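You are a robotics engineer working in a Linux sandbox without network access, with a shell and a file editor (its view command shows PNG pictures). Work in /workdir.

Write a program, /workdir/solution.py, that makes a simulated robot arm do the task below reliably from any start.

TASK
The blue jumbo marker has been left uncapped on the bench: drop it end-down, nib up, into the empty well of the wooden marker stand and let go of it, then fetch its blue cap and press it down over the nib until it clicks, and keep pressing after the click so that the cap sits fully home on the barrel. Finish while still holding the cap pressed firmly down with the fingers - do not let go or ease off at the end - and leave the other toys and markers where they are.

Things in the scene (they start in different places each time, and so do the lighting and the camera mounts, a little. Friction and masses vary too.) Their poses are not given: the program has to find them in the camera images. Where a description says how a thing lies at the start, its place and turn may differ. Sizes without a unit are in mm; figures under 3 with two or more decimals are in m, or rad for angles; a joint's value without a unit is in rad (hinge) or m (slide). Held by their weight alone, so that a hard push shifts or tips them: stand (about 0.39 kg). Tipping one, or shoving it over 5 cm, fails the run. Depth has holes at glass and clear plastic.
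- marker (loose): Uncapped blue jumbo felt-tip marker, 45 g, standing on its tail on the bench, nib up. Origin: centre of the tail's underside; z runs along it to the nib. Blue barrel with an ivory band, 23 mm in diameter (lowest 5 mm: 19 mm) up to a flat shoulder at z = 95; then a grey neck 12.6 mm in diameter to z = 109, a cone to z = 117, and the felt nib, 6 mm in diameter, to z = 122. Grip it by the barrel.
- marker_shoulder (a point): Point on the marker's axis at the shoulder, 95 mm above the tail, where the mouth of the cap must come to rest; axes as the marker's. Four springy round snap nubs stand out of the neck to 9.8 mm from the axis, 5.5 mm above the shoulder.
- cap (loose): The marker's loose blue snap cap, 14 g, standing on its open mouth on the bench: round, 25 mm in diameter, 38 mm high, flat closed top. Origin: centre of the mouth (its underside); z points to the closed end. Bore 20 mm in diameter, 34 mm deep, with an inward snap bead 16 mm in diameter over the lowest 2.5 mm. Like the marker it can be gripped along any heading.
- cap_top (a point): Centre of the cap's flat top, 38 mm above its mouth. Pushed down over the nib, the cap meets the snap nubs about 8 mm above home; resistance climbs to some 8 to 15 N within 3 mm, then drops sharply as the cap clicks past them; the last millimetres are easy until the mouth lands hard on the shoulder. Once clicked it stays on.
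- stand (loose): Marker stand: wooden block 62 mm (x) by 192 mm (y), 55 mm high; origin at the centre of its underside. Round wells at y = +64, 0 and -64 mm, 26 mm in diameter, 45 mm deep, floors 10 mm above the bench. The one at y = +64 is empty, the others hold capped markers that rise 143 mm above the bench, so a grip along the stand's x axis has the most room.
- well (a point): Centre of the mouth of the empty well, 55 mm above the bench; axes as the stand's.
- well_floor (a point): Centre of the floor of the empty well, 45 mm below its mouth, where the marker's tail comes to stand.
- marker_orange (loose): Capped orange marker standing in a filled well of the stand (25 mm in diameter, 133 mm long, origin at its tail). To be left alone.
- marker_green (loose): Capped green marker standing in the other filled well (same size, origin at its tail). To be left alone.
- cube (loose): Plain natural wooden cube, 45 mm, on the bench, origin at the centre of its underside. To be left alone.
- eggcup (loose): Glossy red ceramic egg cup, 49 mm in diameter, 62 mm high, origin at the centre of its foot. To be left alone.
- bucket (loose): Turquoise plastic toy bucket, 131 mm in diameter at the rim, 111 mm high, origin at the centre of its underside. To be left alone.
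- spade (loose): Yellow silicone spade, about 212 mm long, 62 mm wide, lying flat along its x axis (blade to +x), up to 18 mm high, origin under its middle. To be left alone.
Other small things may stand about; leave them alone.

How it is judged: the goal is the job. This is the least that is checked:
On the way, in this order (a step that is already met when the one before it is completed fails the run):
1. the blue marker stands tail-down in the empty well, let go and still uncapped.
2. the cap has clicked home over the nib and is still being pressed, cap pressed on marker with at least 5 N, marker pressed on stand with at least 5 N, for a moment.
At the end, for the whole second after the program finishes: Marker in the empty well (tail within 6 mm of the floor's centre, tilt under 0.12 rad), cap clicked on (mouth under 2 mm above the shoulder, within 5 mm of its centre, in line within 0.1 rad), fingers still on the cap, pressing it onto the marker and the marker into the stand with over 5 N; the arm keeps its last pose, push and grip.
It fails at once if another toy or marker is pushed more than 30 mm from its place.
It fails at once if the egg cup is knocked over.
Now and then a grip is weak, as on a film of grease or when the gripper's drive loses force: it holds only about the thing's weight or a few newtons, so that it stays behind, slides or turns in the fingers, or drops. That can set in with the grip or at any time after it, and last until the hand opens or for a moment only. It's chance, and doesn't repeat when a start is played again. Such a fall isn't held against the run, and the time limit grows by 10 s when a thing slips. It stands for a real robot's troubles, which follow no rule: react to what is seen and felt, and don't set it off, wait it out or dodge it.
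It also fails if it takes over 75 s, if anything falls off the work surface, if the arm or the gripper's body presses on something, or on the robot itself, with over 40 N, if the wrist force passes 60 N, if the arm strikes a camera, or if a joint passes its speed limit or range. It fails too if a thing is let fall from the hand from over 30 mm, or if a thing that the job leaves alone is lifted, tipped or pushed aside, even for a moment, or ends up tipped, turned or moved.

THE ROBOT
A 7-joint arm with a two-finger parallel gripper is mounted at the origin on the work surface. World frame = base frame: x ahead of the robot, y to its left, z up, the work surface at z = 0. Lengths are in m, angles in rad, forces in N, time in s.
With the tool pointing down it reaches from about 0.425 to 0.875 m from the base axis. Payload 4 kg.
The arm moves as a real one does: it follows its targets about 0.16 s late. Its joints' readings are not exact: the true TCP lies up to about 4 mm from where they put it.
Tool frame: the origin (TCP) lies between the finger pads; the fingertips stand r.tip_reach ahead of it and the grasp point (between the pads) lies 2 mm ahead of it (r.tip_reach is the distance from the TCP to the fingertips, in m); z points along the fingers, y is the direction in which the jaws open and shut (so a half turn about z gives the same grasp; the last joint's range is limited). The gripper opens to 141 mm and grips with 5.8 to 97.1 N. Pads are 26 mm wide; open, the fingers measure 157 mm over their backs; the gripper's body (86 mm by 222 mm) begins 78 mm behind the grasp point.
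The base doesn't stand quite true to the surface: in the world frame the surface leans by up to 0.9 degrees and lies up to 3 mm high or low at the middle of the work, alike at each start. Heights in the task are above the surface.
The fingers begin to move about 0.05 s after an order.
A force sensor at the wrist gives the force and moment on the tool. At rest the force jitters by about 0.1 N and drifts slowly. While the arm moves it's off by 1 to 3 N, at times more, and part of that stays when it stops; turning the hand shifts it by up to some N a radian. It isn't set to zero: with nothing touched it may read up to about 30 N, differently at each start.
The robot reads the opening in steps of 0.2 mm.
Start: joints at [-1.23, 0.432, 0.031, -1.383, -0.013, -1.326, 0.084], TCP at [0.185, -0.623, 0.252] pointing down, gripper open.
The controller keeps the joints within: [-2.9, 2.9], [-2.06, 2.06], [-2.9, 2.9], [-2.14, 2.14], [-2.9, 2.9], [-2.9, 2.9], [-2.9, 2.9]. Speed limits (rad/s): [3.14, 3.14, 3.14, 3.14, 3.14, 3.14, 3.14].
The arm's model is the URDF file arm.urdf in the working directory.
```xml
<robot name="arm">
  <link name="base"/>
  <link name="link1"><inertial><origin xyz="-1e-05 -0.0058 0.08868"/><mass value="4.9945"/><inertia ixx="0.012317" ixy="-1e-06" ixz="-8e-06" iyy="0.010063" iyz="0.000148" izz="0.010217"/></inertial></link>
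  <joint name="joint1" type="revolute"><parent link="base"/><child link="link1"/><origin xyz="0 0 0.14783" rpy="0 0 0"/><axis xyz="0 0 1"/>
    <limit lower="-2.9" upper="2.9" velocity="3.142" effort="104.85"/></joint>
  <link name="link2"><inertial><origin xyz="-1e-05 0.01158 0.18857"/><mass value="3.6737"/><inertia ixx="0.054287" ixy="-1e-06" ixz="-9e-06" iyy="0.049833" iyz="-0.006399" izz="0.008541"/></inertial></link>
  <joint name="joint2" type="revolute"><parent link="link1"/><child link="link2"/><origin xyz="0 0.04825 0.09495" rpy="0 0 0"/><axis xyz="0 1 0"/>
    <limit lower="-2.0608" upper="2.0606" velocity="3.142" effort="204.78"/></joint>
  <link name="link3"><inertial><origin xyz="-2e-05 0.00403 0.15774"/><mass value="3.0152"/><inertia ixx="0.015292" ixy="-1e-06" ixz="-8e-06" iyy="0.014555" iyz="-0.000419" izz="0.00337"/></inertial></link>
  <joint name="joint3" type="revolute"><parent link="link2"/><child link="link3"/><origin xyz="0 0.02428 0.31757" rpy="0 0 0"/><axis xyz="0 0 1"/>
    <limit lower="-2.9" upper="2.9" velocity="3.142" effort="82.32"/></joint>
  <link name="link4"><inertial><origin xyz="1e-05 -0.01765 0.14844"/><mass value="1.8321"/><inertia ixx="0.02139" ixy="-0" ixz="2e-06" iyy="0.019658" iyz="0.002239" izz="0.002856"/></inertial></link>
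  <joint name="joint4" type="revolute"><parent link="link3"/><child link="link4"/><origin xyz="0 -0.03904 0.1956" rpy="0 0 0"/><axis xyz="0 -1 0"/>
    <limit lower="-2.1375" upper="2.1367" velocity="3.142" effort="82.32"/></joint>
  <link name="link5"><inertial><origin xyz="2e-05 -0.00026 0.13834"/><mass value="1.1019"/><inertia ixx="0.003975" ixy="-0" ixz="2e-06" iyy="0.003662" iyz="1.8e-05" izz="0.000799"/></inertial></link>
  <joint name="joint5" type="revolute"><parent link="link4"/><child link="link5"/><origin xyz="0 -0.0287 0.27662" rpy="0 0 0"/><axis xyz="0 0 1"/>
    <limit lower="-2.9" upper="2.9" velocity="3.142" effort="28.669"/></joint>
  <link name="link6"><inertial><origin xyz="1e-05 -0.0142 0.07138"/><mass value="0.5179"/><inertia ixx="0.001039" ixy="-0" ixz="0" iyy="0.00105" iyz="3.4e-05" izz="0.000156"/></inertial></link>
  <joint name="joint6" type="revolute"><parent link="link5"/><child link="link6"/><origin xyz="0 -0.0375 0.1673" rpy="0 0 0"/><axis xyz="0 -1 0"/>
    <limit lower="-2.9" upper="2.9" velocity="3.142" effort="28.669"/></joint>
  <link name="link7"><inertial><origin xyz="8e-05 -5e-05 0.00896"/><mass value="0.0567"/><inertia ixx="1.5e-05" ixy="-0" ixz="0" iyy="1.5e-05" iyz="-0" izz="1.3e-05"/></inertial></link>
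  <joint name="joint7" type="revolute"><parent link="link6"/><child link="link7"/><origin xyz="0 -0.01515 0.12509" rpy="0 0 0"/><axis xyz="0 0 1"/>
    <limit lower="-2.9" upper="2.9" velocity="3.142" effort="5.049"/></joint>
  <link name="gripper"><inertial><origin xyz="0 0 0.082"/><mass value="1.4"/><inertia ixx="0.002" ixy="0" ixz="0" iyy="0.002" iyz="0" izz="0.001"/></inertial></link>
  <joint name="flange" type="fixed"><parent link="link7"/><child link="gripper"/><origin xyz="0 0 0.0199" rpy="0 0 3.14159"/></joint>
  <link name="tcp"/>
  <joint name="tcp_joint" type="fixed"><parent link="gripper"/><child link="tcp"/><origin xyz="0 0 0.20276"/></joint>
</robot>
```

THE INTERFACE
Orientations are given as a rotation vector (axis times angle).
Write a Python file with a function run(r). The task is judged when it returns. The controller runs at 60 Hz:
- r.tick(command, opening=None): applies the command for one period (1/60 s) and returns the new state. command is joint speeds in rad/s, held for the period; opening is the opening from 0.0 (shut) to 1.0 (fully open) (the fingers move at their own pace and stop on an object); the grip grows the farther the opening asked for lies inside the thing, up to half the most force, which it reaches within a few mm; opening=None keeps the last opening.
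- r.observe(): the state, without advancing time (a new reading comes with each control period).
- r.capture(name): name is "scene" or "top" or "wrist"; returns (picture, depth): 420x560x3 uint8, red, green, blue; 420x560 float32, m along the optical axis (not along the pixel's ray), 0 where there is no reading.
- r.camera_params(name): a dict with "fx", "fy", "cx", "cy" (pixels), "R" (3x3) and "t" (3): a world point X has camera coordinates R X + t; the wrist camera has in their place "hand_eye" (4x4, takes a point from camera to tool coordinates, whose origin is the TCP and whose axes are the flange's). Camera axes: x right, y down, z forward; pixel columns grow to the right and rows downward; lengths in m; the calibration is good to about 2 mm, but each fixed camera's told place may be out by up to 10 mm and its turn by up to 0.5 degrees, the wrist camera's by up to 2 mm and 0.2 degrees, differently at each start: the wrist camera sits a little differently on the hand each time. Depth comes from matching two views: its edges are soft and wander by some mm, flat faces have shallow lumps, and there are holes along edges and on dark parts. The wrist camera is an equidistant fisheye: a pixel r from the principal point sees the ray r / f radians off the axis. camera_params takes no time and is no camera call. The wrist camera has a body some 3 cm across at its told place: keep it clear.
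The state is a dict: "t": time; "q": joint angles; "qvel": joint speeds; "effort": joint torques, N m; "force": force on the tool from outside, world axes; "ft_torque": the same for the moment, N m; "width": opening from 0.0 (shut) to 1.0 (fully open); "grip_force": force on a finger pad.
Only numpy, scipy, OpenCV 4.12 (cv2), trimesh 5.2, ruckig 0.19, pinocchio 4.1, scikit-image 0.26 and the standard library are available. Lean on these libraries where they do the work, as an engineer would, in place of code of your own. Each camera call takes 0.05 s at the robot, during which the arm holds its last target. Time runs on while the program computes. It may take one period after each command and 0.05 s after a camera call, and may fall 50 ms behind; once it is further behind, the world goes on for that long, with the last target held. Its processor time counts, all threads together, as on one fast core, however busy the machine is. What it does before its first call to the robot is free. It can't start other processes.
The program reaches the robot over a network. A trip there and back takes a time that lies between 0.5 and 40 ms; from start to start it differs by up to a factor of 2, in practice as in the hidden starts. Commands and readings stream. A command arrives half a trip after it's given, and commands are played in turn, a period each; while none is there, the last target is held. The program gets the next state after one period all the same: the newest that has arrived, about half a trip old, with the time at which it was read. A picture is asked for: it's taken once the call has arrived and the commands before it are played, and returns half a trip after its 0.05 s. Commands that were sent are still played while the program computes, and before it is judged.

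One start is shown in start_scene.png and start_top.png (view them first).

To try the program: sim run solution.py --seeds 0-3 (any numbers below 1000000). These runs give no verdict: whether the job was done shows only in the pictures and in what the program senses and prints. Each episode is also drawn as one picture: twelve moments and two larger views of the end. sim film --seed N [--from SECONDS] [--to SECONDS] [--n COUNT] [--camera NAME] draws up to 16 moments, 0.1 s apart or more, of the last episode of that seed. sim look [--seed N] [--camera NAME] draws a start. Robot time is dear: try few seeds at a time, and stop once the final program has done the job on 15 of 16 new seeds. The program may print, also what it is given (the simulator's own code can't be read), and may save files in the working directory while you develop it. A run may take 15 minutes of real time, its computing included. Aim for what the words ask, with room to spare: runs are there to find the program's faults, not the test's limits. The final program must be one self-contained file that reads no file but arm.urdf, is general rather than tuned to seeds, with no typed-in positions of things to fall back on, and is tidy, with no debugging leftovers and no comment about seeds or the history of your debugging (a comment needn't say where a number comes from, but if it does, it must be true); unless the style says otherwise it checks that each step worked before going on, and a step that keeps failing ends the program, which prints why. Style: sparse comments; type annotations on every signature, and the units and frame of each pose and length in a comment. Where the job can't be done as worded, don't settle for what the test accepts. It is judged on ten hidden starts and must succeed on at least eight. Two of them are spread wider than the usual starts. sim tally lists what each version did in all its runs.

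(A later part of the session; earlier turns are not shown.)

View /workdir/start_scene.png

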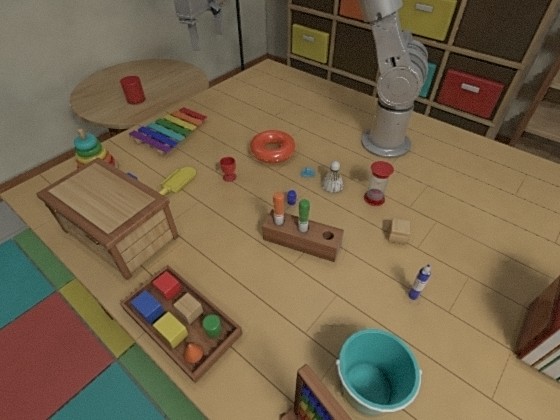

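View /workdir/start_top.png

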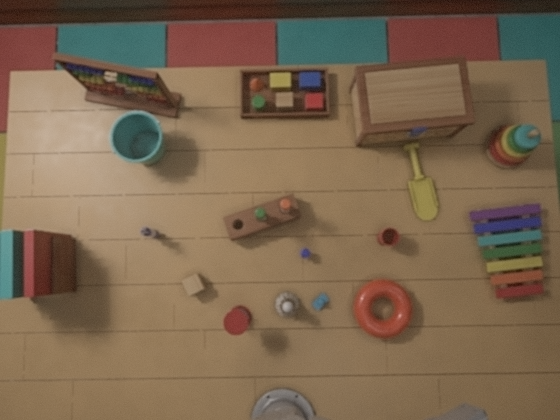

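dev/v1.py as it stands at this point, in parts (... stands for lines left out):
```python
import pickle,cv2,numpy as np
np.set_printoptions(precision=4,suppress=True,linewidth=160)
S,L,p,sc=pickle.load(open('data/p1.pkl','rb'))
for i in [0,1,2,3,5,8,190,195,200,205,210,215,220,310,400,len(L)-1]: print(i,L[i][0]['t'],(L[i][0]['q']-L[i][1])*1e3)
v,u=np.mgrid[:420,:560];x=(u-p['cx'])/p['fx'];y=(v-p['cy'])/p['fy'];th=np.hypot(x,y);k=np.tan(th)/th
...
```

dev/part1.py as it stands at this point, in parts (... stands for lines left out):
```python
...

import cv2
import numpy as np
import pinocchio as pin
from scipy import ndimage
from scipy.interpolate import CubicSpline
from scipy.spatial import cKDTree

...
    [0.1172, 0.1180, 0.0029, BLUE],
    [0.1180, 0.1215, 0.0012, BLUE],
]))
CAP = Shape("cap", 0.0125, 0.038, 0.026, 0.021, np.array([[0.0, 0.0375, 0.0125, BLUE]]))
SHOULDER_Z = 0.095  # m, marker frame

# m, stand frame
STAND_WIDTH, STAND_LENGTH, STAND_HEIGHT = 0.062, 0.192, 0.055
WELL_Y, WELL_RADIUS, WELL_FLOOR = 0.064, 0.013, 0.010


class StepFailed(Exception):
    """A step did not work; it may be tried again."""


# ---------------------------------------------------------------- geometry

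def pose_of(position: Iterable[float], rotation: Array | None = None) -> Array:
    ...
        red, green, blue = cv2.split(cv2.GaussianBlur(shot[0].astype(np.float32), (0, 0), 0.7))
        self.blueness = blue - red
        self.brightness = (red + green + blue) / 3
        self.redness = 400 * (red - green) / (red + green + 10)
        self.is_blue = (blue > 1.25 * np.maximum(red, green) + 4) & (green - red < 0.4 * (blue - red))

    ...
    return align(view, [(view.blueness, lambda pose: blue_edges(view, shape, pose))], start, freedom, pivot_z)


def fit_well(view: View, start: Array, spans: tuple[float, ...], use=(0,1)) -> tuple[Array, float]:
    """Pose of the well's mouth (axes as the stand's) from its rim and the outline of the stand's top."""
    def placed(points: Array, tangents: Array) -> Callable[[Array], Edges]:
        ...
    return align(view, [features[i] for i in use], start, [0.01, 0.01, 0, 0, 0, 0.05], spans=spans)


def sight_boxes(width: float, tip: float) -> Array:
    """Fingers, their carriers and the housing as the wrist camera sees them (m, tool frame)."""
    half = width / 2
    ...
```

```bash
cd /workdir; python - <<'E'
import pickle,numpy as np
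S,L,p,sc=pickle.load(open('data/p1.pkl','rb'))
print([(round(l[0]['t'],2),round((l[0]['q']-l[1])[2]*1e3,1)) for l in L[:200:6]])
s=open('dev/part1.py').read()
a=s.index('def fit_well');b=s.index('def sight_boxes')
s=s[:a]+'''def fit_well(view: View, start: Array) -> tuple[Array, float]:
    """Pose of the well's mouth (axes as the stand's) from its rim and the outline of the stand's top."""
    side, end = STAND_WIDTH / 2, STAND_LENGTH / 2 - WELL_Y
    corners = np.array([[-side, -end, 0], [-side, end, 0], [side, end, 0], [side, -end, 0]])
    border = np.vstack([np.linspace(a, b, 32)[1:-1] for a, b in zip(corners, corners[1:])])
    along = np.repeat(unit(np.diff(corners, axis=0)), 30, axis=0)

    def in_sight(pose: Array, points: Array, tangents: Array) -> Edges:
        points = transform(pose, points)
        free = np.isinf(view.hand_range(unit(points - view.camera[:3, 3])))
        return points[free], view.normals(points, tangents @ pose[:3, :3].T)[free]

    def rim(pose: Array) -> Edges:
        return in_sight(pose, RIM_RADIUS * circle(60), np.cross(UP, circle(60)))

    def outline(pose: Array) -> Edges:
        against_bench = (np.cross(UP, along) * (to_local(pose, view.camera[:3, 3]) - border)).sum(axis=1) < 0
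        return in_sight(pose, border[against_bench], along[against_bench])

    features = [(view.brightness, rim), (view.redness, outline)]
    return align(view, features, start, [0.01, 0.01, 0, 0, 0, 0.05], spans=(14, 8, 4, 2.5))


'''+s[b:]
s=s.replace("WELL_Y, WELL_RADIUS, WELL_FLOOR = 0.064, 0.013, 0.010","WELL_Y, WELL_FLOOR = 0.064, 0.010\nRIM_RADIUS = 0.0136  # m, part way up the chamfer of the mouth")
s=s.replace("400 * (red - green)","1000 * (red - green)")
s=s.replace("import pinocchio as pin\n","import pinocchio as pin\nimport ruckig\n")
s=s.replace('0.038, 0.026, 0.021,','0.038, 0.023, 0.024,')
s=s.replace('''SHOULDER_Z = 0.095  # m, marker frame
''','''SEATED_MARKER = MARKER._replace(rings=np.vstack([[0.0, 0.048, 0.0115, UNKNOWN],
                                                 [0.048, 0.074, 0.0115, PALE], MARKER.rings[3:]]))
SHOULDER_Z = 0.095  # m, marker frame
''')
s=s.replace('''

class StepFailed(Exception):
    """A step did not work; it may be tried again."""
''','''CAP_HOME = WELL_FLOOR + SHOULDER_Z  # m: height of the cap's mouth when it is home

PERIOD = 1 / 60  # s
FULL_OPENING, APPROACH_OPENING, RELEASE_OPENING, GRIP_OPENING = 0.141, 0.052, 0.040, 0.005  # m
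LOWEST_TCP = 0.0215  # m: keeps the corners of slanted fingers off the bench
JOINT_LIMITS = np.array([2.9, 2.06, 2.9, 2.136, 2.9, 2.9, 2.9]) - 0.03  # rad
TOOL_DOWN = np.diag([1.0, -1.0, -1.0])
PRESS_FORCE = 23.0  # N
ATTEMPTS = 5


class StepFailed(Exception):
    """A step did not work; it may be tried again."""


class Grasp(NamedTuple):
    tool: Array  # pose of the TCP
    next_up: Array  # unit vector, bench frame: the direction that is to point up after the carry
    penalty: float
''')
s+='''

def finger_offset(narrow: View, change: Array, width: float, tip: float) -> float:
    """How far (m, tool y) the fingertips appear from their true place; change marks their pixels."""
    shifts = []
    for side in (-1.0, 1.0):
        edge = transform(narrow.tool, np.linspace([-0.008, side * width / 2, tip], [0.006, side * width / 2, tip], 15))
        pixels = narrow.project(edge)
        per_mm = narrow.project(edge + 0.001 * side * narrow.tool[:3, 1]) - pixels
        offsets, _ = edge_offsets(change, pixels, unit(per_mm), 8)
        shifts.append(0.001 * side * np.median(offsets / np.linalg.norm(per_mm, axis=1)))
    return float(np.mean(shifts)) if abs(shifts[0] - shifts[1]) < 0.003 else 0.0


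def frame_along(axis: Array) -> Array:
    """Rotation whose z is axis and whose y is level."""
    return about_z(np.arctan2(axis[1], axis[0])) @ pin.exp3(np.array([0, np.arccos(np.clip(axis[2], -1, 1)), 0]))


def lowest_point(shape: Shape, pose: Array) -> float:
    return float(min(pose[2, 3], on_axis(pose, shape.length)[2]) - shape.radius * np.sin(lean(pose)))


class Patch:
    """The part of a view within radius of centre, for matching a shape to its blue pixels."""

    def __init__(self, view: View, centre: Array, radius: float, foreign: Callable[[Array], Array]) -> None:
        self.view = view
        reach = radius / np.linalg.norm(centre - view.camera[:3, 3]) * view.lens.focal[0]  # pixels
        (left, top), (right, bottom) = np.maximum(view.project(centre) + [[-reach], [reach]], 0).astype(int)
        stride = int(reach // 35) + 1
        window = np.s_[top:bottom:stride, left:right:stride]
        depth = view.depth[window].reshape(-1, 1)
        self.rays = view.rays(view.lens.pixels[window].reshape(-1, 2))
        self.hand_range = view.hand_range(self.rays)
        points = transform(view.camera, view.lens.per_depth[window].reshape(-1, 3) * depth)
        own = (np.linalg.norm(points - centre, axis=1) < radius) & ~foreign(points)
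        blue = view.is_blue[window].ravel()
        self.blue, self.points = blue & ~foreign(points), points[blue & own]

    def overlap(self, shape: Shape, pose: Array) -> float:
        labels, _ = cast(self.view, shape, pose, self.rays, self.hand_range)
        expected, seen = labels == BLUE, self.blue & (labels != UNKNOWN)
        return float((expected & seen).sum() / max((expected | seen).sum(), 1))

    def centred(self, shape: Shape, axis: Array) -> Array:
        """Pose along axis whose visible blue surface has the same centroid as the blue points."""
        centroid = self.points.mean(axis=0)
        pose = pose_of(centroid - axis * shape.length / 2, frame_along(axis))
        for _ in range(2):
            labels, distance = cast(self.view, shape, pose, self.rays, self.hand_range)
            hit = labels == BLUE
            if hit.any():
                surface = self.view.camera[:3, 3] + self.rays[hit] * distance[hit, None]
                pose = shifted(pose, centroid - surface.mean(axis=0))
        return pose

    def best(self, shape: Shape, axes: Iterable[Array],
             refine: Callable[[Array], tuple[Array, float]]) -> tuple[Array, float]:
        """The best pose among those that start along axes, and its quality (0 to 1)."""
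        if len(self.points) < 15:
            return np.eye(4), 0.0
        starts = sorted((self.centred(shape, axis) for axis in axes), key=lambda pose: -self.overlap(shape, pose))
        return max((self.rated(shape, *refine(start)) for start in starts[:4]), key=lambda fit: fit[1])

    def rated(self, shape: Shape, pose: Array, support: float) -> tuple[Array, float]:
        return pose, (support + self.overlap(shape, pose)) / 2


def fit_resting(view: View, shape: Shape, start: Array) -> tuple[Array, float]:
    """Fit a thing at rest; one that stands or lies close to the bench is taken to be on it."""
    rise, gap = abs(start[2, 2]), lowest_point(shape, start)
    if gap > 0.015 or 0.1 < rise < 0.99:
        return fit_shape(view, shape, start, [0.003, 0.003, 0.003, 0.15, 0.15, 0], shape.length / 2)
    sight = on_axis(start, 0.7 * shape.length) - view.camera[:3, 3]
    freedom = [0.01, 0.01, 0, 0, 0, 0] if rise > 0.5 else [0, 0.01, 0.01, 0.2, 0, 0]
    return fit_shape(view, shape, shifted(start, -gap * sight / sight[2]), freedom, shape.length / 2)


def reversed_cap(pose: Array) -> Array:
    return pose_of(on_axis(pose, CAP.length), frame_along(-pose[:3, 2]))


def right_way_round(view: View, pose: Array) -> Array:
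    """The cap's pose, reversed if the depth of the end in view says that it is the other end."""
    facing = unit(view.camera[:3, 3] - on_axis(pose, CAP.length / 2)) @ pose[:3, 2]
    disc = transform(pose, 0.003 * circle(16) + UP * CAP.length * (facing > 0))
    column, row = np.round(view.project(disc)).astype(int).T
    depth = view.depth[np.clip(row, 0, view.depth.shape[0] - 1), np.clip(column, 0, view.depth.shape[1] - 1)]
    hollow = np.median(np.where(depth > 0, depth - to_local(view.camera, disc)[:, 2], 1.0)) > 0.008
    return reversed_cap(pose) if abs(facing) > 0.45 and hollow == (facing > 0) else pose


def blue_spots(view: View) -> list[Array]:
    """Centres of the blue blobs within the arm's reach that are small enough to be marker or cap."""
    labels, _ = ndimage.label(view.is_blue, np.ones((3, 3)))
    spots = []
    for index, pixels in ndimage.value_indices(labels, ignore_value=0).items():
        points = view.points(pixels)
        if len(points) >= 4:
            centre = np.median(points, axis=0)
            area = len(pixels[0]) * (np.linalg.norm(centre - view.camera[:3, 3]) / view.lens.focal[0]) ** 2
            if 3e-5 < area < 2.2e-3 and -0.02 < centre[2] < 0.16 and 0.25 < np.hypot(*centre[:2]) < 0.92:
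                spots.append(centre)
    return spots


def find_standing(shape: Shape, spots: list[Array], cloud: Array) -> list[Array]:
    """Rough poses of the blue spots that stand free and are about as tall as shape, likeliest first."""
    tree, found = cKDTree(cloud[:, :2]), []
    for spot in spots:
        near = cloud[tree.query_ball_point(spot[:2], 0.042)]
        distance = np.linalg.norm(near[:, :2] - spot[:2], axis=1)
        core, around = near[(distance < 0.022) & (near[:, 2] > 0.4 * shape.length)], near[distance > 0.03]
        if len(core) >= 8 and len(around) >= 8:
            misfit = abs(np.percentile(core[:, 2], 90) / shape.length - 0.9) + np.mean(around[:, 2] > 0.015)
            if misfit < 0.8:
                found.append((misfit, pose_of([*core[:, :2].mean(axis=0), 0.0])))
    return [pose for _, pose in sorted(found, key=lambda entry: entry[0])]


def find_well(view: View) -> Array:
    """Rough pose of the empty well's mouth (axes as the stand's) in a view from above."""
    points = transform(view.camera, view.lens.per_depth * view.depth[..., None])
    raised = (view.depth > 0) & (points[..., 2] > 0.04) & (points[..., 2] < 0.17)
    labels, _ = ndimage.label(ndimage.binary_opening(ndimage.binary_closing(raised), iterations=3))
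    found = []
    for pixels in ndimage.value_indices(labels * raised, ignore_value=0).values():
        blob = points[pixels]
        top, tall = blob[np.abs(blob[:, 2] - STAND_HEIGHT) < 0.012], blob[blob[:, 2] > 0.1]
        if len(top) < 200 or len(tall) < 10:
            continue
        centre, size, degrees = cv2.minAreaRect(1000 * top[:, :2].astype(np.float32))  # mm
        stand = pose_of([centre[0] / 1000, centre[1] / 1000, 0.0],
                        about_z(np.radians(degrees) + (size[0] > size[1]) * np.pi / 2))
        if to_local(stand, tall)[:, 1].mean() > 0:
            stand = stand @ pose_of([0, 0, 0], about_z(np.pi))
        misfit = np.abs(np.sort(size) / 1000 - [STAND_WIDTH, STAND_LENGTH]).sum()
        if misfit < 0.05:
            found.append((misfit, stand @ pose_of([0, WELL_Y, STAND_HEIGHT])))
    if not found:
        raise StepFailed("the stand is not to be seen")
    return min(found, key=lambda entry: entry[0])[1]


# ---------------------------------------------------------------- motion

def tool_coordinates(tool: Array) -> Array:
    """Radius (m), azimuth, height (m), heading less azimuth, and the x and y of the slant's rotation vector."""
    slant = swing(-UP, tool[:3, 2])
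    azimuth = np.arctan2(tool[1, 3], tool[0, 3])
    front = about_z(-azimuth) @ pin.exp3(-slant) @ tool[:3, 0]
    return np.array([np.hypot(*tool[:2, 3]), azimuth, tool[2, 3], np.arctan2(front[1], front[0]), *slant[:2]])


def tool_path(start: Array, goal: Array, step: float) -> list[Array]:
    """Poses about step (m) apart that swing round the base and keep the last joint off its dead sector."""
    first, last = tool_coordinates(start), tool_coordinates(goal)
    count = int(np.linalg.norm((last - first) * [1, 0.6, 1, 0.1, 0.3, 0.3]) / step) + 3
    return [pose_of([radius * np.cos(azimuth), radius * np.sin(azimuth), height],
                    pin.exp3(np.array([*slant, 0.0])) @ about_z(azimuth + heading) @ TOOL_DOWN)
            for radius, azimuth, height, heading, *slant in np.linspace(first, last, count)]


def hand_clearance(tool: Array, width: float, tip: float, obstacles: Array) -> float:
    """Least distance (m) from fingers, carriers, housing and camera to the obstacle points."""
    local = to_local(tool, obstacles)
    local[:, 1] = np.abs(local[:, 1])
    half = width / 2
    boxes = np.array([[[-0.013, 0, -0.06], [0.013, half + 0.010, tip]],  # m, tool frame
                      [[-0.020, 0, -0.08], [0.020, half + 0.040, -0.050]],
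                      [[-0.043, 0, -0.42], [0.043, 0.111, -0.076]],
                      [[0.000, 0, -0.22], [0.105, 0.045, -0.160]]])
    beyond = np.maximum(boxes[:, :1] - local, local - boxes[:, 1:])
    return float(np.sqrt((np.maximum(beyond, 0) ** 2).sum(axis=2).min(initial=1.0)))


class Arm:
    def __init__(self, robot: Any) -> None:
        self.model = pin.buildModelFromUrdf("arm.urdf")
        self.data, self.frame = self.model.createData(), self.model.getFrameId("tcp")
        self.robot, self.state = robot, robot.observe()
        self.base = np.eye(4)  # pose of the base
        self.target = np.array(self.state["q"])
        self.rest = self.target.copy()
        self.force = np.array(self.state["force"])  # N, base axes, smoothed, not zeroed
        self.gripping = False

    @property
    def width(self) -> float:
        return self.state["width"] * FULL_OPENING  # m

    @property
    def tool(self) -> Array:
        return self.forward(np.array(self.state["q"]))

    @property
    def goal(self) -> Array:
        return self.forward(self.target)

    def forward(self, joints: Array) -> Array:
        pin.framesForwardKinematics(self.model, self.data, joints)
        return self.base @ self.data.oMf[self.frame].homogeneous

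    def inverse(self, tool: Array, joints: Array, unwind: float = 0.0) -> Array | None:
        """Joints near the given ones that reach tool; unwind is the share of elbow twist to shed."""
        joints = joints.copy()
        joints[2] *= 1 - unwind
        for _ in range(30):
            now = self.forward(joints)
            error = np.r_[to_local(now, tool[:3, 3]), pin.log3(now[:3, :3].T @ tool[:3, :3])]
            if np.abs(error).max() < 1e-6:
                return joints if (np.abs(joints) < JOINT_LIMITS).all() else None
            jacobian = pin.computeFrameJacobian(self.model, self.data, joints, self.frame, pin.LOCAL)
            weighted = jacobian * [1, 1, 0.1, 1, 1, 1, 1]
            step = weighted.T @ np.linalg.solve(weighted @ jacobian.T + 1e-6 * np.eye(6), error)
            joints += step / max(1.0, np.abs(step).max() / 0.4)
        return None

    def posture(self, tool: Array) -> Array | None:
        """Joints that reach tool with the elbow up and the wrist bent as at rest."""
        _, azimuth, _, heading, *_ = tool_coordinates(tool)
        joints = self.inverse(tool, np.r_[azimuth, self.rest[1:6], -heading])
        easy = joints is not None and max(joints[3], joints[5]) < -0.3 and max(abs(joints[6]), abs(heading)) < 2.75
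        return joints if easy else None

    def tick(self, target: Array, opening: float | None = None) -> None:
        self.state = self.robot.tick((target - self.target) / PERIOD,
                                     None if opening is None else opening / FULL_OPENING)
        self.target = target
        self.force = self.force + 0.5 * (np.array(self.state["force"]) - self.force)
        if self.gripping and self.width < GRIP_OPENING + 0.003:
            self.gripping = False
            raise StepFailed("nothing is left between the fingers")

    def wait(self, seconds: float) -> None:
        for _ in range(round(seconds / PERIOD)):
            self.tick(self.target)

    def settle(self) -> None:
        for _ in range(12):
            before = self.tool
            self.wait(0.1)
            change = np.abs(self.tool - before)
            if change[:3, 3].max() < 0.0002 and change[:3, :3].max() < 0.001:
                return

    def move(self, goal: Array, speed: float = 0.45, force_limit: float = 15.0) -> bool:
        """Move the TCP at up to speed (m/s); stops and returns False if the force changes by force_limit."""
        poses = tool_path(self.goal, goal, 0.01)
        path = [self.target]
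        for pose in poses[1:]:
            path.append(self.inverse(pose, path[-1], 0.03 if len(poses) > 15 else 0.0))
            if path[-1] is None:
                raise StepFailed("the move leads out of the arm's reach")
        spline = CubicSpline(np.linspace(0, 1, len(path)), path)
        length = max(np.linalg.norm(np.diff(np.array(poses)[:, :3, 3], axis=0), axis=1).sum(), 1e-4)
        turn = max(np.abs(spline(np.linspace(0, 1, 200), 1)).max(), 1e-4)

        request, timing = ruckig.InputParameter(1), ruckig.Trajectory(1)
        request.current_position, request.target_position = [0.0], [1.0]
        request.max_velocity = [min(speed / length, 1.8 / turn)]
        request.max_acceleration = [min(1.2 / length, 5.0 / turn)]
        request.max_jerk = [8 * request.max_acceleration[0]]
        ruckig.Ruckig(1).calculate(request, timing)

        bias = self.force
        for time in np.arange(PERIOD, timing.duration + PERIOD, PERIOD):
            self.tick(spline(timing.at_time(min(time, timing.duration))[0][0]))
            if np.linalg.norm(self.force - bias) > force_limit:
                for target in np.linspace(self.target, self.state["q"], 10)[1:]:
                    self.tick(target)
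                return False
        return True

    def move_freely(self, goal: Array, speed: float = 0.45) -> None:
        if not self.move(goal, speed):
            raise StepFailed("the hand met something on its way")

    def set_opening(self, opening: float, speed: float = 0.1) -> None:
        """Lead the fingers to opening (m) at speed (m/s)."""
        self.gripping = False
        for value in np.linspace(self.width, opening, int(abs(opening - self.width) / speed / PERIOD) + 2)[1:]:
            self.tick(self.target, min(value, FULL_OPENING))
        self.wait(0.15)

    def grip(self, shape: Shape) -> None:
        self.set_opening(2 * shape.radius + 0.008)
        self.set_opening(2 * shape.radius - 0.003, 0.03)
        self.tick(self.target, GRIP_OPENING)
        self.wait(0.15)
        if abs(self.width - 2 * shape.radius) > 0.003 or self.state["grip_force"] < 20:
            reason = f"poor grip: {1000 * self.width:.1f} mm wide, {self.state['grip_force']:.0f} N"
            self.set_opening(RELEASE_OPENING)
            raise StepFailed(reason)
        self.gripping = True


# ---------------------------------------------------------------- the job

class Job:
    def __init__(self, robot: Any) -> None:
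        self.robot, self.tip = robot, robot.tip_reach
        self.params = {name: robot.camera_params(name) for name in ("top", "scene", "wrist")}
        self.lenses = {name: Lens(params) for name, params in self.params.items()}
        self.hand_eye = np.array(self.params["wrist"]["hand_eye"])  # pose of the camera, tool frame
        self.arm = Arm(robot)
        self.well = np.eye(4)  # pose of the well's mouth
        self.poses: dict[str, Array] = {}  # where marker and cap last rested
        self.held: Shape | None = None
        self.in_hand = np.eye(4)  # pose of the held thing, tool frame
        self.next_up = -UP  # unit vector, tool frame: what is to point up when it is set down
        self.scenery = np.zeros((0, 3))  # points of everything but marker and cap
        self.other_blue = np.zeros((0, 3))  # centres of blue things that are neither

    def report(self, text: str) -> None:
        print(f"{self.arm.state['t']:5.1f} s  {text}")

    # ---- looking

    def fixed_view(self, name: str) -> View:
        params = self.params[name]
        view = View(self.lenses[name], self.robot.capture(name), np.linalg.inv(pose_of(params["t"], params["R"])))
        middle = np.median(view.points(np.s_[150:270:4, 220:340:4]), axis=0)
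        view.camera = levelling(view.points(), middle, 0.45) @ view.camera
        return view

    def look(self) -> View:
        """A wrist view from rest; it also levels the bench frame around the hand."""
        arm = self.arm
        arm.settle()
        shot = self.robot.capture("wrist")
        arm.wait(PERIOD)
        arm.target = np.array(arm.state["q"])  # commands are speeds, so this cancels the tracking offset
        view = View(self.lenses["wrist"], shot, arm.tool @ self.hand_eye)
        arm.base = levelling(view.points(np.s_[::4, ::4]), arm.tool[:3, 3], 0.25) @ arm.base
        view.tool, view.camera = arm.tool, arm.tool @ self.hand_eye
        view.hand_boxes = sight_boxes(arm.width, self.tip)
        return view

    def calibrate_wrist(self) -> None:
        """Correct the camera's sideways place on the hand by where the fingertips appear."""
        wide = self.look()
        self.arm.set_opening(0.060, 0.14)
        narrow = self.look()
        change = np.abs(narrow.brightness - wide.brightness) + np.abs(narrow.blueness - wide.blueness)
        offset = finger_offset(narrow, np.minimum(change, 30), self.arm.width, self.tip)
        self.hand_eye[1, 3] -= offset
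        self.report(f"wrist camera corrected by {-1000 * offset:+.1f} mm")

    def survey(self) -> None:
        top, scene = self.fixed_view("top"), self.fixed_view("scene")
        self.well = find_well(top)
        points = transform(top.camera, top.lens.per_depth * top.depth[..., None])
        near_hand = np.linalg.norm(points - on_axis(self.arm.tool, -0.1), axis=-1) < 0.17
        robot = ndimage.maximum_filter((top.depth > 0) & ((points[..., 2] > 0.36) | near_hand), 13)
        cloud = top.points(~robot)
        cloud = cloud[(cloud[:, 2] > -0.03) & (np.abs(np.hypot(*cloud[:, :2].T) - 0.68) < 0.48)]
        spots = blue_spots(top) + blue_spots(scene)
        scenery, others = cloud[cloud[:, 2] > 0.014], np.reshape(spots, (-1, 3))
        for shape in (MARKER, CAP):
            poses = find_standing(shape, list(others), cloud)
            if not poses:
                raise StepFailed(f"the {shape.name} is not to be seen")
            self.poses[shape.name] = poses[0]
            scenery = scenery[~self.belongs(top, shape, scenery, 0.026)]
            others = others[axis_distance(shape, poses[0], others) > 0.035]
        self.scenery, self.other_blue = np.zeros((0, 3)), others
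        self.add_scenery(scenery)

    def belongs(self, view: View, shape: Shape, points: Array, radius: float) -> Array:
        """Which points lie on a thing or in the smear of depth that trails behind it."""
        eye = view.camera[:3, 3]
        rays, mine = unit(points - eye), np.zeros(len(points), bool)
        for z in np.linspace(0, shape.length, 7):
            centre = on_axis(self.poses[shape.name], z) - eye
            behind = np.linalg.norm(points - eye, axis=1) > np.linalg.norm(centre) - radius
            mine |= behind & (centre @ centre - (rays @ centre) ** 2 < radius ** 2)
        return mine

    def add_scenery(self, points: Array) -> None:
        points = thinned(points)
        columns = np.vstack([points - drop * UP for drop in np.arange(0, 0.3, 0.04)])
        self.scenery = thinned(np.vstack([self.scenery, columns[columns[:, 2] > 0.008]]), 0.008)

    def patch(self, view: View, shape: Shape, centre: Array, radius: float) -> Patch:
        other = CAP if shape is MARKER else MARKER
        barrel = other._replace(length=min(other.length, SHOULDER_Z - 0.01))
        return Patch(view, centre, radius, lambda points: axis_distance(barrel, self.poses[other.name], points) < 0.02)

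    def locate(self, view: View, shape: Shape) -> bool:
        """Update the pose of a resting thing from a wrist view of the place where it is thought to be."""
        def refine(start: Array) -> tuple[Array, float]:
            return fit_resting(view, shape, start)

        before = self.poses[shape.name]
        patch = self.patch(view, shape, on_axis(before, shape.length / 2), 0.02 + 0.8 * shape.length)
        fits = [patch.rated(shape, *refine(before)), patch.best(shape, [before[:3, 2]], refine)]
        if max(quality for _, quality in fits) < GOOD_FIT:
            slanted = [unit(circle(10) + rise * UP) for rise in (-0.45, 0.45)]
            fits.append(patch.best(shape, np.vstack([UP, circle(20), *slanted]), refine))
        pose, quality = max(fits, key=lambda fit: fit[1] + 0.12 * (abs(lowest_point(shape, fit[0])) < 1e-5))
        if quality < FAIR_FIT:
            return False
        if shape is CAP:
            pose = right_way_round(view, pose if pose[:3, 2] @ before[:3, 2] > -0.5 else reversed_cap(pose))
        self.poses[shape.name] = pose
        return True

    def inspect(self, shape: Shape) -> bool:
        """Look down on the place where a thing is thought to be; note it and what is around it."""
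        centre = on_axis(self.poses[shape.name], shape.length / 2)
        centre[:2] = unit(centre[:2]) * np.clip(np.hypot(*centre[:2]), 0.45, 0.8)
        turns = [about_z(heading) for heading in HEADINGS]
        grasps = [Grasp(pose_of([*(centre - 0.02 * turn[:, 0])[:2], 0.21], turn @ TOOL_DOWN), UP, 0.0) for turn in turns]
        self.travel(self.choose(grasps).tool)
        return self.locate(self.look(), shape)

    def search(self, shape: Shape) -> None:
        """Find a thing that is not where it was, starting near the place where it was lost."""
        lost_at = self.poses[shape.name][:3, 3]
        other = CAP if shape is MARKER else MARKER
        known = self.other_blue
        for sidestep in (0.0, 0.0, -0.6, 1.2):
            radius, azimuth, *_ = tool_coordinates(self.arm.tool)
            lookout = pose_of([0, 0, 0], about_z(np.clip(azimuth + sidestep, -1.2, 1.2) - azimuth)) @ self.arm.tool
            self.travel(pose_of([*lookout[:2, 3], 0.28], pin.exp3(swing(lookout[:3, 2], -UP)) @ lookout[:3, :3]))
            views = self.look(), self.fixed_view("top"), self.fixed_view("scene")
            spots = [spot for view in views for spot in blue_spots(view)
                     if axis_distance(other, self.poses[other.name], spot) > 0.03]
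            crowding = cKDTree(self.scenery)
            spots.sort(key=lambda spot: np.linalg.norm((spot - lost_at)[:2]) + (crowding.query(spot)[0] < 0.01))
            for spot in spots[:4]:
                if np.linalg.norm(known - spot, axis=1).min(initial=1.0) > 0.03:
                    self.poses[shape.name] = pose_of(spot - UP * shape.length / 2)
                    if self.inspect(shape):
                        return
                    known = np.vstack([known, spot])
        self.poses[shape.name] = pose_of(lost_at)
        raise StepFailed(f"the {shape.name} is not to be found")

    def track(self, view: View) -> tuple[float, float]:
        """Update the held thing's pose in the hand; returns how far it slid (m) and turned (rad)."""
        def refine(start: Array) -> tuple[Array, float]:
            return fit_shape(view, shape, start, [0.004, 0.004, 0.004, 0.2, 0.2, 0], shape.length / 2)

        shape, before = self.held, view.tool @ self.in_hand
        grip_z = to_local(before, view.tool[:3, 3])[2]
        patch = self.patch(view, shape, on_axis(before, 0.4 * shape.length), 0.015 + 0.6 * shape.length)
        spread = 0.05 if shape is MARKER else 0.02
        pose, quality = patch.rated(
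            shape, *fit_shape(view, shape, before, [0.0003, 0.001, 0.005, spread, spread, 0], grip_z))
        if quality < GOOD_FIT:
            axes = [pin.exp3(angle * view.tool[:3, 1]) @ before[:3, 2] for angle in np.linspace(-1.2, 1.2, 13)]
            other, other_quality = patch.best(shape, axes, refine)
            if other_quality > quality + 0.08:
                pose, quality = other, other_quality
        if quality < FAIR_FIT:
            raise StepFailed(f"the {shape.name} is not to be seen in the hand")
        self.in_hand = np.linalg.inv(view.tool) @ pose
        slide = np.linalg.norm(on_axis(pose, grip_z) - on_axis(before, grip_z))
        return float(slide), float(np.linalg.norm(swing(before[:3, 2], pose[:3, 2])))

    def look_past_held(self) -> View:
        """Track the held thing, and return the view with that thing masked out."""
        view = self.look()
        self.track(view)
        ends = transform(self.in_hand, np.vstack([self.held.radius * circle(8) + z * UP for z in (0, self.held.length)]))
        view.hand_boxes = np.vstack([view.hand_boxes, [[ends.min(axis=0), ends.max(axis=0)]]])
        return view

    def locate_seated(self, view: View) -> bool:
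        seat = pose_of([*self.well[:2, 3], WELL_FLOOR])
        starts = [seat @ pose_of([0, 0, 0], pin.exp3(tilt)) for tilt in [np.zeros(3), *(0.045 * circle(4))]]
        pose, support = max((fit_shape(view, SEATED_MARKER, start, [0.001, 0.001, 0.0003, 0.05, 0.05, 0])
                             for start in starts), key=lambda fit: fit[1])
        if support < FAIR_FIT or lean(pose) > 0.13:
            return False
        self.poses[MARKER.name] = pose
        return True

    # ---- planning

    def obstacles(self, around: Array, radius: float, spare: Shape | None = None) -> Array:
        clouds = [self.scenery]
        for shape in (MARKER, CAP):
            if shape is not spare and shape is not self.held:
                rings = [shape.radius * circle(8) + z * UP for z in np.linspace(0, shape.length, 8)]
                clouds.append(transform(self.poses[shape.name], np.vstack(rings)))
        points = np.vstack(clouds)
        return points[np.linalg.norm(points[:, :2] - around[:2], axis=1) < radius]

    def choose(self, grasps: list[Grasp], spare: Shape | None = None, width: float = APPROACH_OPENING) -> Grasp:
        """The reachable hand pose with the best mix of room around it and little turning."""
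        obstacles = self.obstacles(grasps[0].tool[:3, 3], 0.27, spare)
        options = []
        for grasp in grasps:
            joints = self.arm.posture(grasp.tool)
            if joints is not None:
                options.append((grasp.penalty + 0.3 * np.abs(joints - self.arm.target)[4:].sum(), grasp))
        best, best_cost = None, np.inf
        for cost, grasp in sorted(options, key=lambda option: option[0]):
            if cost >= best_cost:
                break
            room = hand_clearance(grasp.tool, width, self.tip, obstacles)
            cost += 5 * max(0.0, 1 - room / 0.022) ** 2
            ways_out = backed_off(grasp.tool, STAND_OFF), shifted(grasp.tool, 0.1 * UP)
            if room > 0.003 and cost < best_cost and all(self.arm.posture(pose) is not None for pose in ways_out):
                best, best_cost = grasp, cost
        if best is None:
            raise StepFailed("no hand pose there is both clear and within reach")
        return best

    def is_clear(self, path: list[Array]) -> bool:
        for tool in path:
            obstacles = self.obstacles(on_axis(tool, -0.1), 0.22)
            obstacles = obstacles[obstacles[:, 2] > tool[2, 3] - 0.17]
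            if hand_clearance(tool, self.arm.width, self.tip, obstacles[obstacles[:, 2] > tool[2, 3] - 0.05]) < 0.025:
                return False
            if self.held is not None:
                for z in np.linspace(0, self.held.length, 3):
                    offset = obstacles - on_axis(tool @ self.in_hand, z)
                    if ((np.hypot(*offset[:, :2].T) < 0.04) & (offset[:, 2] > -0.04)).any():
                        return False
        return True

    def travel(self, goal: Array) -> None:
        """Go to goal over whatever stands in the way."""
        start = self.arm.goal
        floor = 0.07 if self.held is None else 0.04 + np.linalg.norm(self.in_hand[:3, 3])
        for height in np.arange(max(floor, min(start[2, 3], goal[2, 3])), 0.46, 0.02):
            rise, fall = (shifted(pose, UP * max(0.0, height - pose[2, 3])) for pose in (start, goal))
            if self.is_clear(tool_path(rise, fall, 0.03)):
                for pose in (rise, fall, goal):
                    if np.abs(pose - self.arm.goal).max() > 0.001:
                        self.arm.move_freely(pose)
                return
        raise StepFailed("there is no clear way")

    def placement(self, place: Array, preference: Callable[[Array], float]) -> Array:
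        """The best TCP pose that puts the held thing's underside on place, the right way up."""
        upright = pin.exp3(swing(TOOL_DOWN @ self.next_up, UP)) @ TOOL_DOWN
        tools = [self.holding_at(about_z(heading) @ upright, place) for heading in HEADINGS]
        return self.choose([Grasp(tool, UP, preference(tool)) for tool in tools], MARKER if place[2] > 0 else None,
                           RELEASE_OPENING).tool

    def holding_at(self, rotation: Array, place: Array) -> Array:
        """TCP pose near rotation with the held thing true to the bench and its underside on place."""
        axis = rotation @ self.in_hand[:3, 2]
        true_axis = np.sign(axis[2]) * UP if abs(axis[2]) > 0.5 else unit(axis * [1, 1, 0])
        tool = pose_of([0, 0, 0], pin.exp3(swing(axis, true_axis)) @ rotation)
        thing = tool @ self.in_hand
        return shifted(tool, place - [*on_axis(thing, self.held.length / 2)[:2], lowest_point(self.held, thing)])

    def free_place(self) -> Array:
        """A point of the bench with room around it, not far from the hand."""
        places = np.array([radius * about_z(azimuth)[:, 0] for radius in np.arange(0.5, 0.69, 0.02)
                           for azimuth in np.arange(-0.7, 0.71, 0.04)])
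        room = cKDTree(self.obstacles(np.zeros(3), 1.0)[:, :2]).query(places[:, :2])[0]
        way = np.linalg.norm(places[:, :2] - self.arm.tool[:2, 3], axis=1)
        return places[np.argmax(np.minimum(room, 0.12) - 0.1 * way)]

    # ---- handling

    def approach(self, shape: Shape) -> Grasp:
        """Bring the open hand in front of a thing until a fresh look agrees with the planned grasp."""
        self.arm.tick(self.arm.target, APPROACH_OPENING)
        seen = False
        for _ in range(7):
            pose = self.poses[shape.name]
            grasp = self.choose(grasps_for(shape, pose), shape)
            ready = backed_off(grasp.tool, STAND_OFF + (0.035 if shape is MARKER and lean(pose) < 0.3 else 0.0))
            error = np.abs(ready - self.arm.tool)
            if seen and error[:3, 3].max() < 0.02 and error[:3, :3].max() < 0.2:
                self.arm.move_freely(ready @ pose_of(0.025 * UP))
                if self.locate(self.look(), shape) and np.abs(self.poses[shape.name] - pose)[:3, 3].max() < 0.005:
                    return min(grasps_for(shape, self.poses[shape.name]),
                               key=lambda option: np.abs(option.tool - grasp.tool).sum() + abs(option.penalty - grasp.penalty))
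                continue
            self.travel(ready)
            view = self.look()
            seen = self.locate(view, shape)
            if seen:
                self.note_surroundings(view, shape)
            else:
                self.search(shape)
        raise StepFailed(f"the {shape.name} does not hold still in the picture")

    def note_surroundings(self, view: View, shape: Shape) -> None:
        rows, columns = np.mgrid[:view.depth.shape[0]:4, :view.depth.shape[1]:4]
        blocked = np.isfinite(view.hand_range(view.rays(view.lens.pixels[::4, ::4].reshape(-1, 2))))
        free = ~ndimage.maximum_filter(blocked.reshape(rows.shape), 9)
        points = view.points((rows[free], columns[free]))
        near = np.linalg.norm(points - self.poses[shape.name][:3, 3], axis=1) < 0.2
        points = points[near & (points[:, 2] > 0.008) & (to_local(view.tool, points)[:, 2] > -0.04)]
        self.add_scenery(points[~(self.belongs(view, MARKER, points, 0.022 if shape is MARKER else 0.035)
                                  | self.belongs(view, CAP, points, 0.022 if shape is CAP else 0.035))])

    def take(self, shape: Shape) -> None:
        """Close the fingers on a thing where it rests."""
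        grasp = self.approach(shape)
        if not (self.arm.move(backed_off(grasp.tool, 0.005), 0.08, 8.0) and self.arm.move(grasp.tool, 0.02, 8.0)):
            raise StepFailed(f"the fingers met something on the way to the {shape.name}")
        self.arm.grip(shape)
        tool = self.arm.tool
        self.held, self.in_hand = shape, np.linalg.inv(tool) @ self.poses[shape.name]
        self.next_up = grasp.next_up @ tool[:3, :3]

    def lift(self) -> None:
        """Raise the held thing a little and see that it has come along."""
        shape, start = self.held, self.arm.goal
        self.arm.move_freely(shifted(start, 0.012 * UP), 0.08)
        slide, turn = self.track(self.look())
        self.report(f"{shape.name} lifted; it slid {1000 * slide:.1f} mm and turned {turn:.2f} rad")
        if slide > 0.005 or turn > 0.2:
            gap = lowest_point(shape, self.arm.tool @ self.in_hand) - lowest_point(shape, self.poses[shape.name])
            self.arm.move(shifted(self.arm.goal, -np.clip(gap, 0, 0.012) * UP), 0.02, 4.0)
            self.release(self.poses[shape.name])
            raise StepFailed(f"the {shape.name} slipped in the fingers")

    def release(self, pose: Array) -> None:
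        """Let go of the held thing, which rests at pose, and draw the hand back."""
        self.poses[self.held.name], self.held = pose, None
        self.arm.set_opening(min(self.arm.width + 0.004, RELEASE_OPENING), 0.03)
        self.arm.set_opening(RELEASE_OPENING)
        self.arm.move_freely(backed_off(self.arm.goal, STAND_OFF), 0.2)

    def set_down(self) -> None:
        """Put the held thing on a free part of the bench; if it lies, across the arm's reach."""
        def crosswise(tool: Array) -> float:
            return 3 * abs((tool @ self.in_hand)[:3, 2] @ unit(place))

        place = self.free_place()
        self.travel(shifted(self.placement(place, crosswise), 0.02 * UP))
        self.track(self.look())
        tool = self.holding_at(self.arm.tool[:3, :3], place)
        self.arm.move_freely(shifted(tool, 0.005 * UP), 0.1)
        self.arm.move(shifted(tool, -0.002 * UP), 0.008, 2.5)
        thing = tool @ self.in_hand
        self.release(pose_of(thing[:3, 3], frame_along(thing[:3, 2])))

    def hover_by_stand(self, seat_z: float, hover_z: float, aside: float) -> View:
        """Hold the thing at hover_z, aside (m) from the well so that the camera sees past it."""
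        self.next_up = self.in_hand[:3, 2]
        seat = np.array([*self.well[:2, 3], seat_z])
        tool = self.placement(seat, lambda pose: -unit((pose @ self.hand_eye)[:2, 3] - seat[:2]) @ self.well[:2, 1])
        to_camera = unit(((tool @ self.hand_eye)[:3, 3] - seat) * [1, 1, 0])
        self.travel(shifted(tool, (hover_z - seat_z) * UP - aside * to_camera))
        return self.look_past_held()

    def lower(self, place: Array, height: float, speed: float, force_limit: float) -> bool:
        """Bring the held thing's underside, upright, to height over place (x, y)."""
        return self.arm.move(self.holding_at(self.arm.goal[:3, :3], np.array([*place[:2], height])), speed, force_limit)

    def recover(self) -> None:
        """Get to an empty, raised hand after a failed step."""
        if self.held is not None and self.arm.gripping:
            self.arm.move_freely(shifted(self.arm.goal, 0.05 * UP), 0.1)
            self.set_down()
        elif self.held is not None:
            shape, self.held = self.held, None
            self.poses[shape.name] = pose_of([*self.arm.tool[:2, 3], 0.0])
            self.arm.set_opening(APPROACH_OPENING)
            self.search(shape)
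        else:
            self.arm.move(shifted(self.arm.goal, max(0.0, 0.18 - self.arm.tool[2, 3]) * UP), 0.2, 40.0)

    # ---- steps

    def seat_marker(self) -> None:
        self.take(MARKER)
        self.lift()
        if self.next_up @ self.in_hand[:3, 2] < 0.7:
            self.set_down()
            self.take(MARKER)
            self.lift()

        well, support = fit_well(self.hover_by_stand(WELL_FLOOR, STAND_HEIGHT + 0.035, 0.016), self.well)
        if support < FAIR_FIT:
            raise StepFailed("the well is not to be seen")
        self.well = well
        for nudge in [np.zeros(3), *(0.002 * circle(4))]:
            place = self.well[:3, 3] + nudge
            self.lower(place, STAND_HEIGHT + 0.007, 0.1, 20.0)
            self.track(self.look())
            self.lower(place, STAND_HEIGHT + 0.004, 0.05, 4.0)
            if self.lower(place, STAND_HEIGHT - 0.010, 0.012, 4.0):
                break
            self.report("the marker caught on the rim")
        else:
            raise StepFailed("the marker does not enter the well")
        if self.lower(place, WELL_FLOOR + 0.006, 0.04, 6.0):
            self.lower(place, WELL_FLOOR, 0.01, 3.0)
        self.release(pose_of([*place[:2], WELL_FLOOR]))
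        if not self.locate_seated(self.look()):
            raise StepFailed("the marker does not stand in the well")
        self.report(f"marker stands in the well, leaning {lean(self.poses[MARKER.name]):.3f} rad")

    def cap_is_on_marker(self) -> bool:
        cap = self.poses[CAP.name]
        return bool(np.linalg.norm(cap[:2, 3] - self.well[:2, 3]) < 0.015 and abs(cap[2, 3] - CAP_HOME) < 0.02)

    def thread_cap(self) -> None:
        """Carry the cap over the nib and lower it until it is just above the snap nubs."""
        nib_z = WELL_FLOOR + MARKER.length
        if not self.locate_seated(self.hover_by_stand(CAP_HOME, nib_z + 0.03, 0.018)):
            raise StepFailed("the nib is not to be seen")
        nib = on_axis(self.poses[MARKER.name], MARKER.length)
        self.lower(nib, nib_z + 0.006, 0.1, 8.0)
        self.track(self.look())
        if not (self.lower(nib, nib_z + 0.003, 0.05, 4.0) and self.lower(nib, CAP_HOME + 0.015, 0.012, 4.0)):
            raise StepFailed("the cap caught on the nib")
        self.lower(self.well[:3, 3], CAP_HOME + 0.012, 0.015, 4.0)

    def press(self) -> bool:
        """Push the cap down to PRESS_FORCE and see that it stays so; False if the fingers slide."""
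        arm = self.arm
        arm.settle()
        bias, goal, steady = arm.force, arm.goal, 0.0
        for _ in range(round(10 / PERIOD)):
            push, gap = (arm.force - bias)[2], (arm.tool @ self.in_hand)[2, 3] - CAP_HOME
            if gap < -0.006:
                return False
            steady = steady + PERIOD if abs(push - PRESS_FORCE) < (5.0 if steady else 1.5) else 0.0
            if steady > 1.0:
                self.report(f"pressing with {push:.1f} N, the cap's mouth {1000 * gap:+.1f} mm from home")
                return gap < 0.0035
            if not steady:
                goal = shifted(goal, -UP * PERIOD * np.clip(0.0004 * (PRESS_FORCE - push), -0.006, 0.006))
            joints = arm.inverse(goal, arm.target)
            arm.tick(arm.target if joints is None else joints)
        return False

    def fit_cap(self) -> None:
        for _ in range(ATTEMPTS):
            self.take(CAP)
            if self.cap_is_on_marker():
                break
            self.lift()
            if lean(self.poses[CAP.name]) < 0.3:
                self.thread_cap()
                break
            self.set_down()
        else:
            raise StepFailed("the cap does not come to stand on its mouth")
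        if not self.press():
            self.release(pose_of([*self.well[:2, 3], CAP_HOME + 0.005]))
            raise StepFailed("the press did not hold the cap home")

    def attempt(self, step: Callable[[], None]) -> bool:
        for count in range(ATTEMPTS):
            try:
                if count:
                    self.recover()
                step()
                return True
            except StepFailed as failure:
                self.report(f"{step.__name__}: {failure}")
        self.report(f"giving up: {step.__name__} failed {ATTEMPTS} times")
        return False


def backed_off(tool: Array, distance: float) -> Array:
    return tool @ pose_of(-distance * UP)


def grasps_for(shape: Shape, pose: Array) -> list[Grasp]:
    """Ways to take a thing: from above if it stands, else slanted so that a quarter turn helps to right it."""
    def slanted(position: Array, level: Array, slant: float, next_up: Array, penalty: float) -> list[Grasp]:
        ahead, jaws = -np.cos(slant) * UP - np.sin(slant) * level, np.cross(level, UP)
        return [Grasp(pose_of(position, np.c_[np.cross(y, ahead), y, ahead]), next_up, penalty + extra)
                for y, extra in ((jaws, 0.0), (-jaws, 1.0))]

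    if lean(pose) < 0.3:
        return [Grasp(pose_of(on_axis(pose, shape.grip_z), about_z(heading) @ TOOL_DOWN), UP, 0.0)
                for heading in HEADINGS]
    offset = LOWEST_TCP - shape.radius
    if lean(pose) > np.pi - 0.3:
        centre = on_axis(pose, shape.length - shape.lying_grip_z)
        return [grasp for level in circle(18) for grasp in slanted(centre + offset * level, level, np.pi / 4, level, 0.0)]
    axis, level = pose[:3, 2], unit(pose[:3, 2] * [1, 1, 0])
    position = on_axis(pose, shape.lying_grip_z) + offset * UP
    righting = slanted(position, level, max(0.0, lean(pose) - np.pi / 4), axis, 0.0)
    middle = on_axis(pose, shape.length / 2) + offset * UP
    sideways = unit(UP - axis * axis[2])
    return righting + [grasp for slant in (-0.6, -0.3, 0.0, 0.3, 0.6)
                       for grasp in slanted(middle, level, slant, sideways, 4.0 + abs(slant))]


def run(r: Any) -> None:
    cv2.setNumThreads(1)
    job = Job(r)
    if all(job.attempt(step) for step in (job.survey, job.calibrate_wrist, job.seat_marker, job.fit_cap)):
        job.report("done: the cap is home and held down")
'''
s=s.replace("ATTEMPTS = 5\n","""STAND_OFF = 0.065  # m, back along the fingers from a grasp
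HEADINGS = np.linspace(-np.pi, np.pi, 36, endpoint=False)
GOOD_FIT, FAIR_FIT = 0.7, 0.4  # shares of a model that the picture bears out
ATTEMPTS = 5
""")
open('solution.py','w').write(s)
E
cat > dev/hooks.py <<'E'

# ---- dev hooks
import pickle as _pk, traceback as _tb, time as _tm
np.set_printoptions(precision=1,suppress=True,linewidth=170)
_run=run
_D={'views':[],'log':[],'marks':[]}
class _R:
    def __init__(s,r): s.r=r;s.tip_reach=r.tip_reach;s.last=None;s.force_open=0;s.o=None
    def camera_params(s,n): return s.r.camera_params(n)
    def observe(s): return s.r.observe()
    def tick(s,c,o=None):
        if o is not None: s.o=o
        if s.force_open>0: s.force_open-=1;o=s.ow if s.force_open else s.o
        st=s.r.tick(c,o);_D['log'].append(st);return st
    def capture(s,n): s.last=s.r.capture(n);return s.last
def _wrap(cls,name,post):
    f=getattr(cls,name)
    def g(self,*a,**k):
        t=self.arm.state['t'];o=f(self,*a,**k);post(self,o,a,t);return o
    g.__name__=name;setattr(cls,name,g)
def _v(self,o,a,t):
    o.idx=len(_D['views']);_D['views'].append(dict(shot=self.robot.last,camera=o.camera,tool=o.tool,boxes=o.hand_boxes,t=self.arm.state['t'],name=a[0] if a else 'wrist'));_D['params']=self.params
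_wrap(Job,'look',_v);_wrap(Job,'fixed_view',_v)
_Q=[]
_rated=Patch.rated
def _r2(self,shape,pose,s):
    o=_rated(self,shape,pose,s);_Q.append(f'{s:.2f}/{2*o[1]-s:.2f}');return o
Patch.rated=_r2
def _mark(self,what,view,name,pose,o):
    _D['marks'].append((what,view.idx,name,pose.copy()))
    if VERBOSE: self.report(f'   #{view.idx} {what} {name} {pose[:3,3]*1e3} {pose[:3,2]*100} {o} {" ".join(_Q)}')
    _Q.clear()
_wrap(Job,'locate',lambda s,o,a,t:_mark(s,'locate',a[0],a[1].name,s.poses[a[1].name],o))
_wrap(Job,'locate_seated',lambda s,o,a,t:_mark(s,'seated',a[0],'marker',s.poses['marker'],o))
_wrap(Job,'track',lambda s,o,a,t:_mark(s,'track',a[0],s.held.name,a[0].tool@s.in_hand,f'hand{s.in_hand[:3,3]*1e3} {s.in_hand[:2,2]*100}'))
_wrap(Job,'press',lambda s,o,a,t:_D.setdefault('press',[]).append((t,s.arm.state['t'],s.arm.base,s.in_hand)))
_wrap(Job,'choose',lambda s,o,a,t:VERBOSE>1 and s.report(f'   choose {tool_coordinates(o.tool)[3:]*57.3} pen {o.penalty:.1f} room {1e3*hand_clearance(o.tool,.052,.014,s.obstacles(o.tool[:3,3],.27,a[1] if len(a)>1 else None)):.0f}'))
_fw=fit_well
def fit_well(v,s):
    o=_fw(v,s);_D['marks'].append(('well',v.idx,'well',o[0]));_D['wellstart']=s;print('          well',o[0][:2,3]*1e3,(o[0]-s)[:2,3]*1e3,round(o[1],2));return o
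def run(r):
    try: _run(_R(r))
    except Exception: print(_tb.format_exc()[-900:])
    k=int(abs(_D['log'][0]['force'][0])*1e6)%100000
    try: _D['end']=[r.capture('wrist')[0],r.capture('scene')[0]]
    except Exception: pass
    _pk.dump(_D,open(f'/workdir/data/r{k}.pkl','wb'));print('saved',k)
VERBOSE=2
E
cat > dev/go.sh <<'E'
cd /workdir; cat solution.py dev/hooks.py $2 > dev/cur.py; sim run dev/cur.py --seeds $1
E
cat > dev/t0.py <<'E'
import sys,pickle,time;sys.path.insert(0,'.')
from solution import *
np.set_printoptions(precision=3,suppress=True)
for f in ('st_692058','st_2861320'):
    d=pickle.load(open(f'data/{f}.pkl','rb'))
    class R:
        tip_reach=.014
        def camera_params(s,n):return d[n+'_p']
        def capture(s,n):return d[n]
        def observe(s):return d['s']
        def tick(s,c,o=None):
            d['s']=dict(d['s'],q=d['s']['q']+c/60,t=d['s']['t']+1/60);return d['s']
    t=time.process_time();j=Job(R());print(time.process_time()-t);j.survey();print(time.process_time()-t,j.well,[p[:3,3] for p in j.poses.values()],len(j.scenery),j.other_blue)
    for sh in (MARKER,CAP):
        t=time.process_time();g=j.choose(grasps_for(sh,j.poses[sh.name]),sh);print(time.process_time()-t,tool_coordinates(g.tool))
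        j.travel(backed_off(g.tool,.1));print(time.process_time()-t,d['s']['t'],d['s']['q'])
E
python dev/t0.py
```

```text
[(0.01, np.float64(-0.0)), (0.11, np.float64(-0.0)), (0.21, np.float64(-0.0)), (0.31, np.float64(-0.3)), (0.41, np.float64(-8.3)), (0.51, np.float64(-6.8)), (0.61, np.float64(-2.8)), (0.71, np.float64(-3.3)), (0.81, np.float64(-2.9)), (0.91, np.float64(-2.9)), (1.01, np.float64(-2.9)), (1.11, np.float64(-2.1)), (1.21, np.float64(-1.8)), (1.31, np.float64(-1.7)), (1.41, np.float64(-1.6)), (1.51, np.float64(-1.6)), (1.61, np.float64(-1.7)), (1.71, np.float64(-1.8)), (1.81, np.float64(-1.9)), (1.91, np.float64(-2.5)), (2.01, np.float64(-3.0)), (2.11, np.float64(-9.6)), (2.21, np.float64(-7.8)), (2.31, np.float64(-4.1)), (2.41, np.float64(-4.2)), (2.51, np.float64(-4.3)), (2.61, np.float64(-4.2)), (2.71, np.float64(-4.1)), (2.81, np.float64(-4.2)), (2.91, np.float64(-4.1)), (3.01, np.float64(-4.0)), (3.11, np.float64(-4.0)), (3.21, np.float64(-4.0)), (3.31, np.float64(-4.1))]
0.0952315560000001
0.5719833300000001 [[ 1.     0.025  0.     0.625]
 [-0.025  1.     0.     0.081]
 [ 0.     0.     1.     0.055]
 [ 0.     0.     0.     1.   ]] [array([0.536, 0.015, 0.   ]), array([ 0.478, -0.023,  0.   ])] 16496 [[ 0.75  -0.386  0.13 ]]
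0.008284584000000095 [ 0.536  0.028  0.078 -0.028  0.    -0.   ]
0.0374142449999999 2.249999999999997 [ 0.087  0.276  0.037 -1.788 -0.012 -1.078  0.129]
0.01566493599999985 [ 0.479 -0.048  0.023  0.572  0.    -0.   ]
0.025703440000000022 3.4999999999999925 [ 0.015  0.237  0.043 -1.988 -0.013 -0.917 -0.459]
0.07160692800000001
0.5291615949999999 [[ 0.587  0.81   0.     0.677]
 [-0.81   0.587  0.    -0.062]
 [ 0.     0.     1.     0.055]
 [ 0.     0.     0.     1.   ]] [array([ 0.421, -0.168,  0.   ]), array([0.45 , 0.045, 0.   ])] 15329 [[ 0.768 -0.372  0.131]]
0.008067622999999635 [ 0.454 -0.379  0.078  0.03   0.    -0.   ]
0.02921029099999961 1.6999999999999988 [-0.305  0.129  0.035 -1.975 -0.005 -1.038  0.081]
Traceback (most recent call last):
  File "/workdir/dev/t0.py", line 15, in <module>
    t=time.process_time();g=j.choose(grasps_for(sh,j.poses[sh.name]),sh);print(time.process_time()-t,tool_coordinates(g.tool))
                            ~~~~~~~~^^^^^^^^^^^^^^^^^^^^^^^^^^^^^^^^^^^^
  File "/workdir/solution.py", line 855, in choose
    raise StepFailed("no hand pose there is both clear and within reach")
solution.StepFailed: no hand pose there is both clear and within reach
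```

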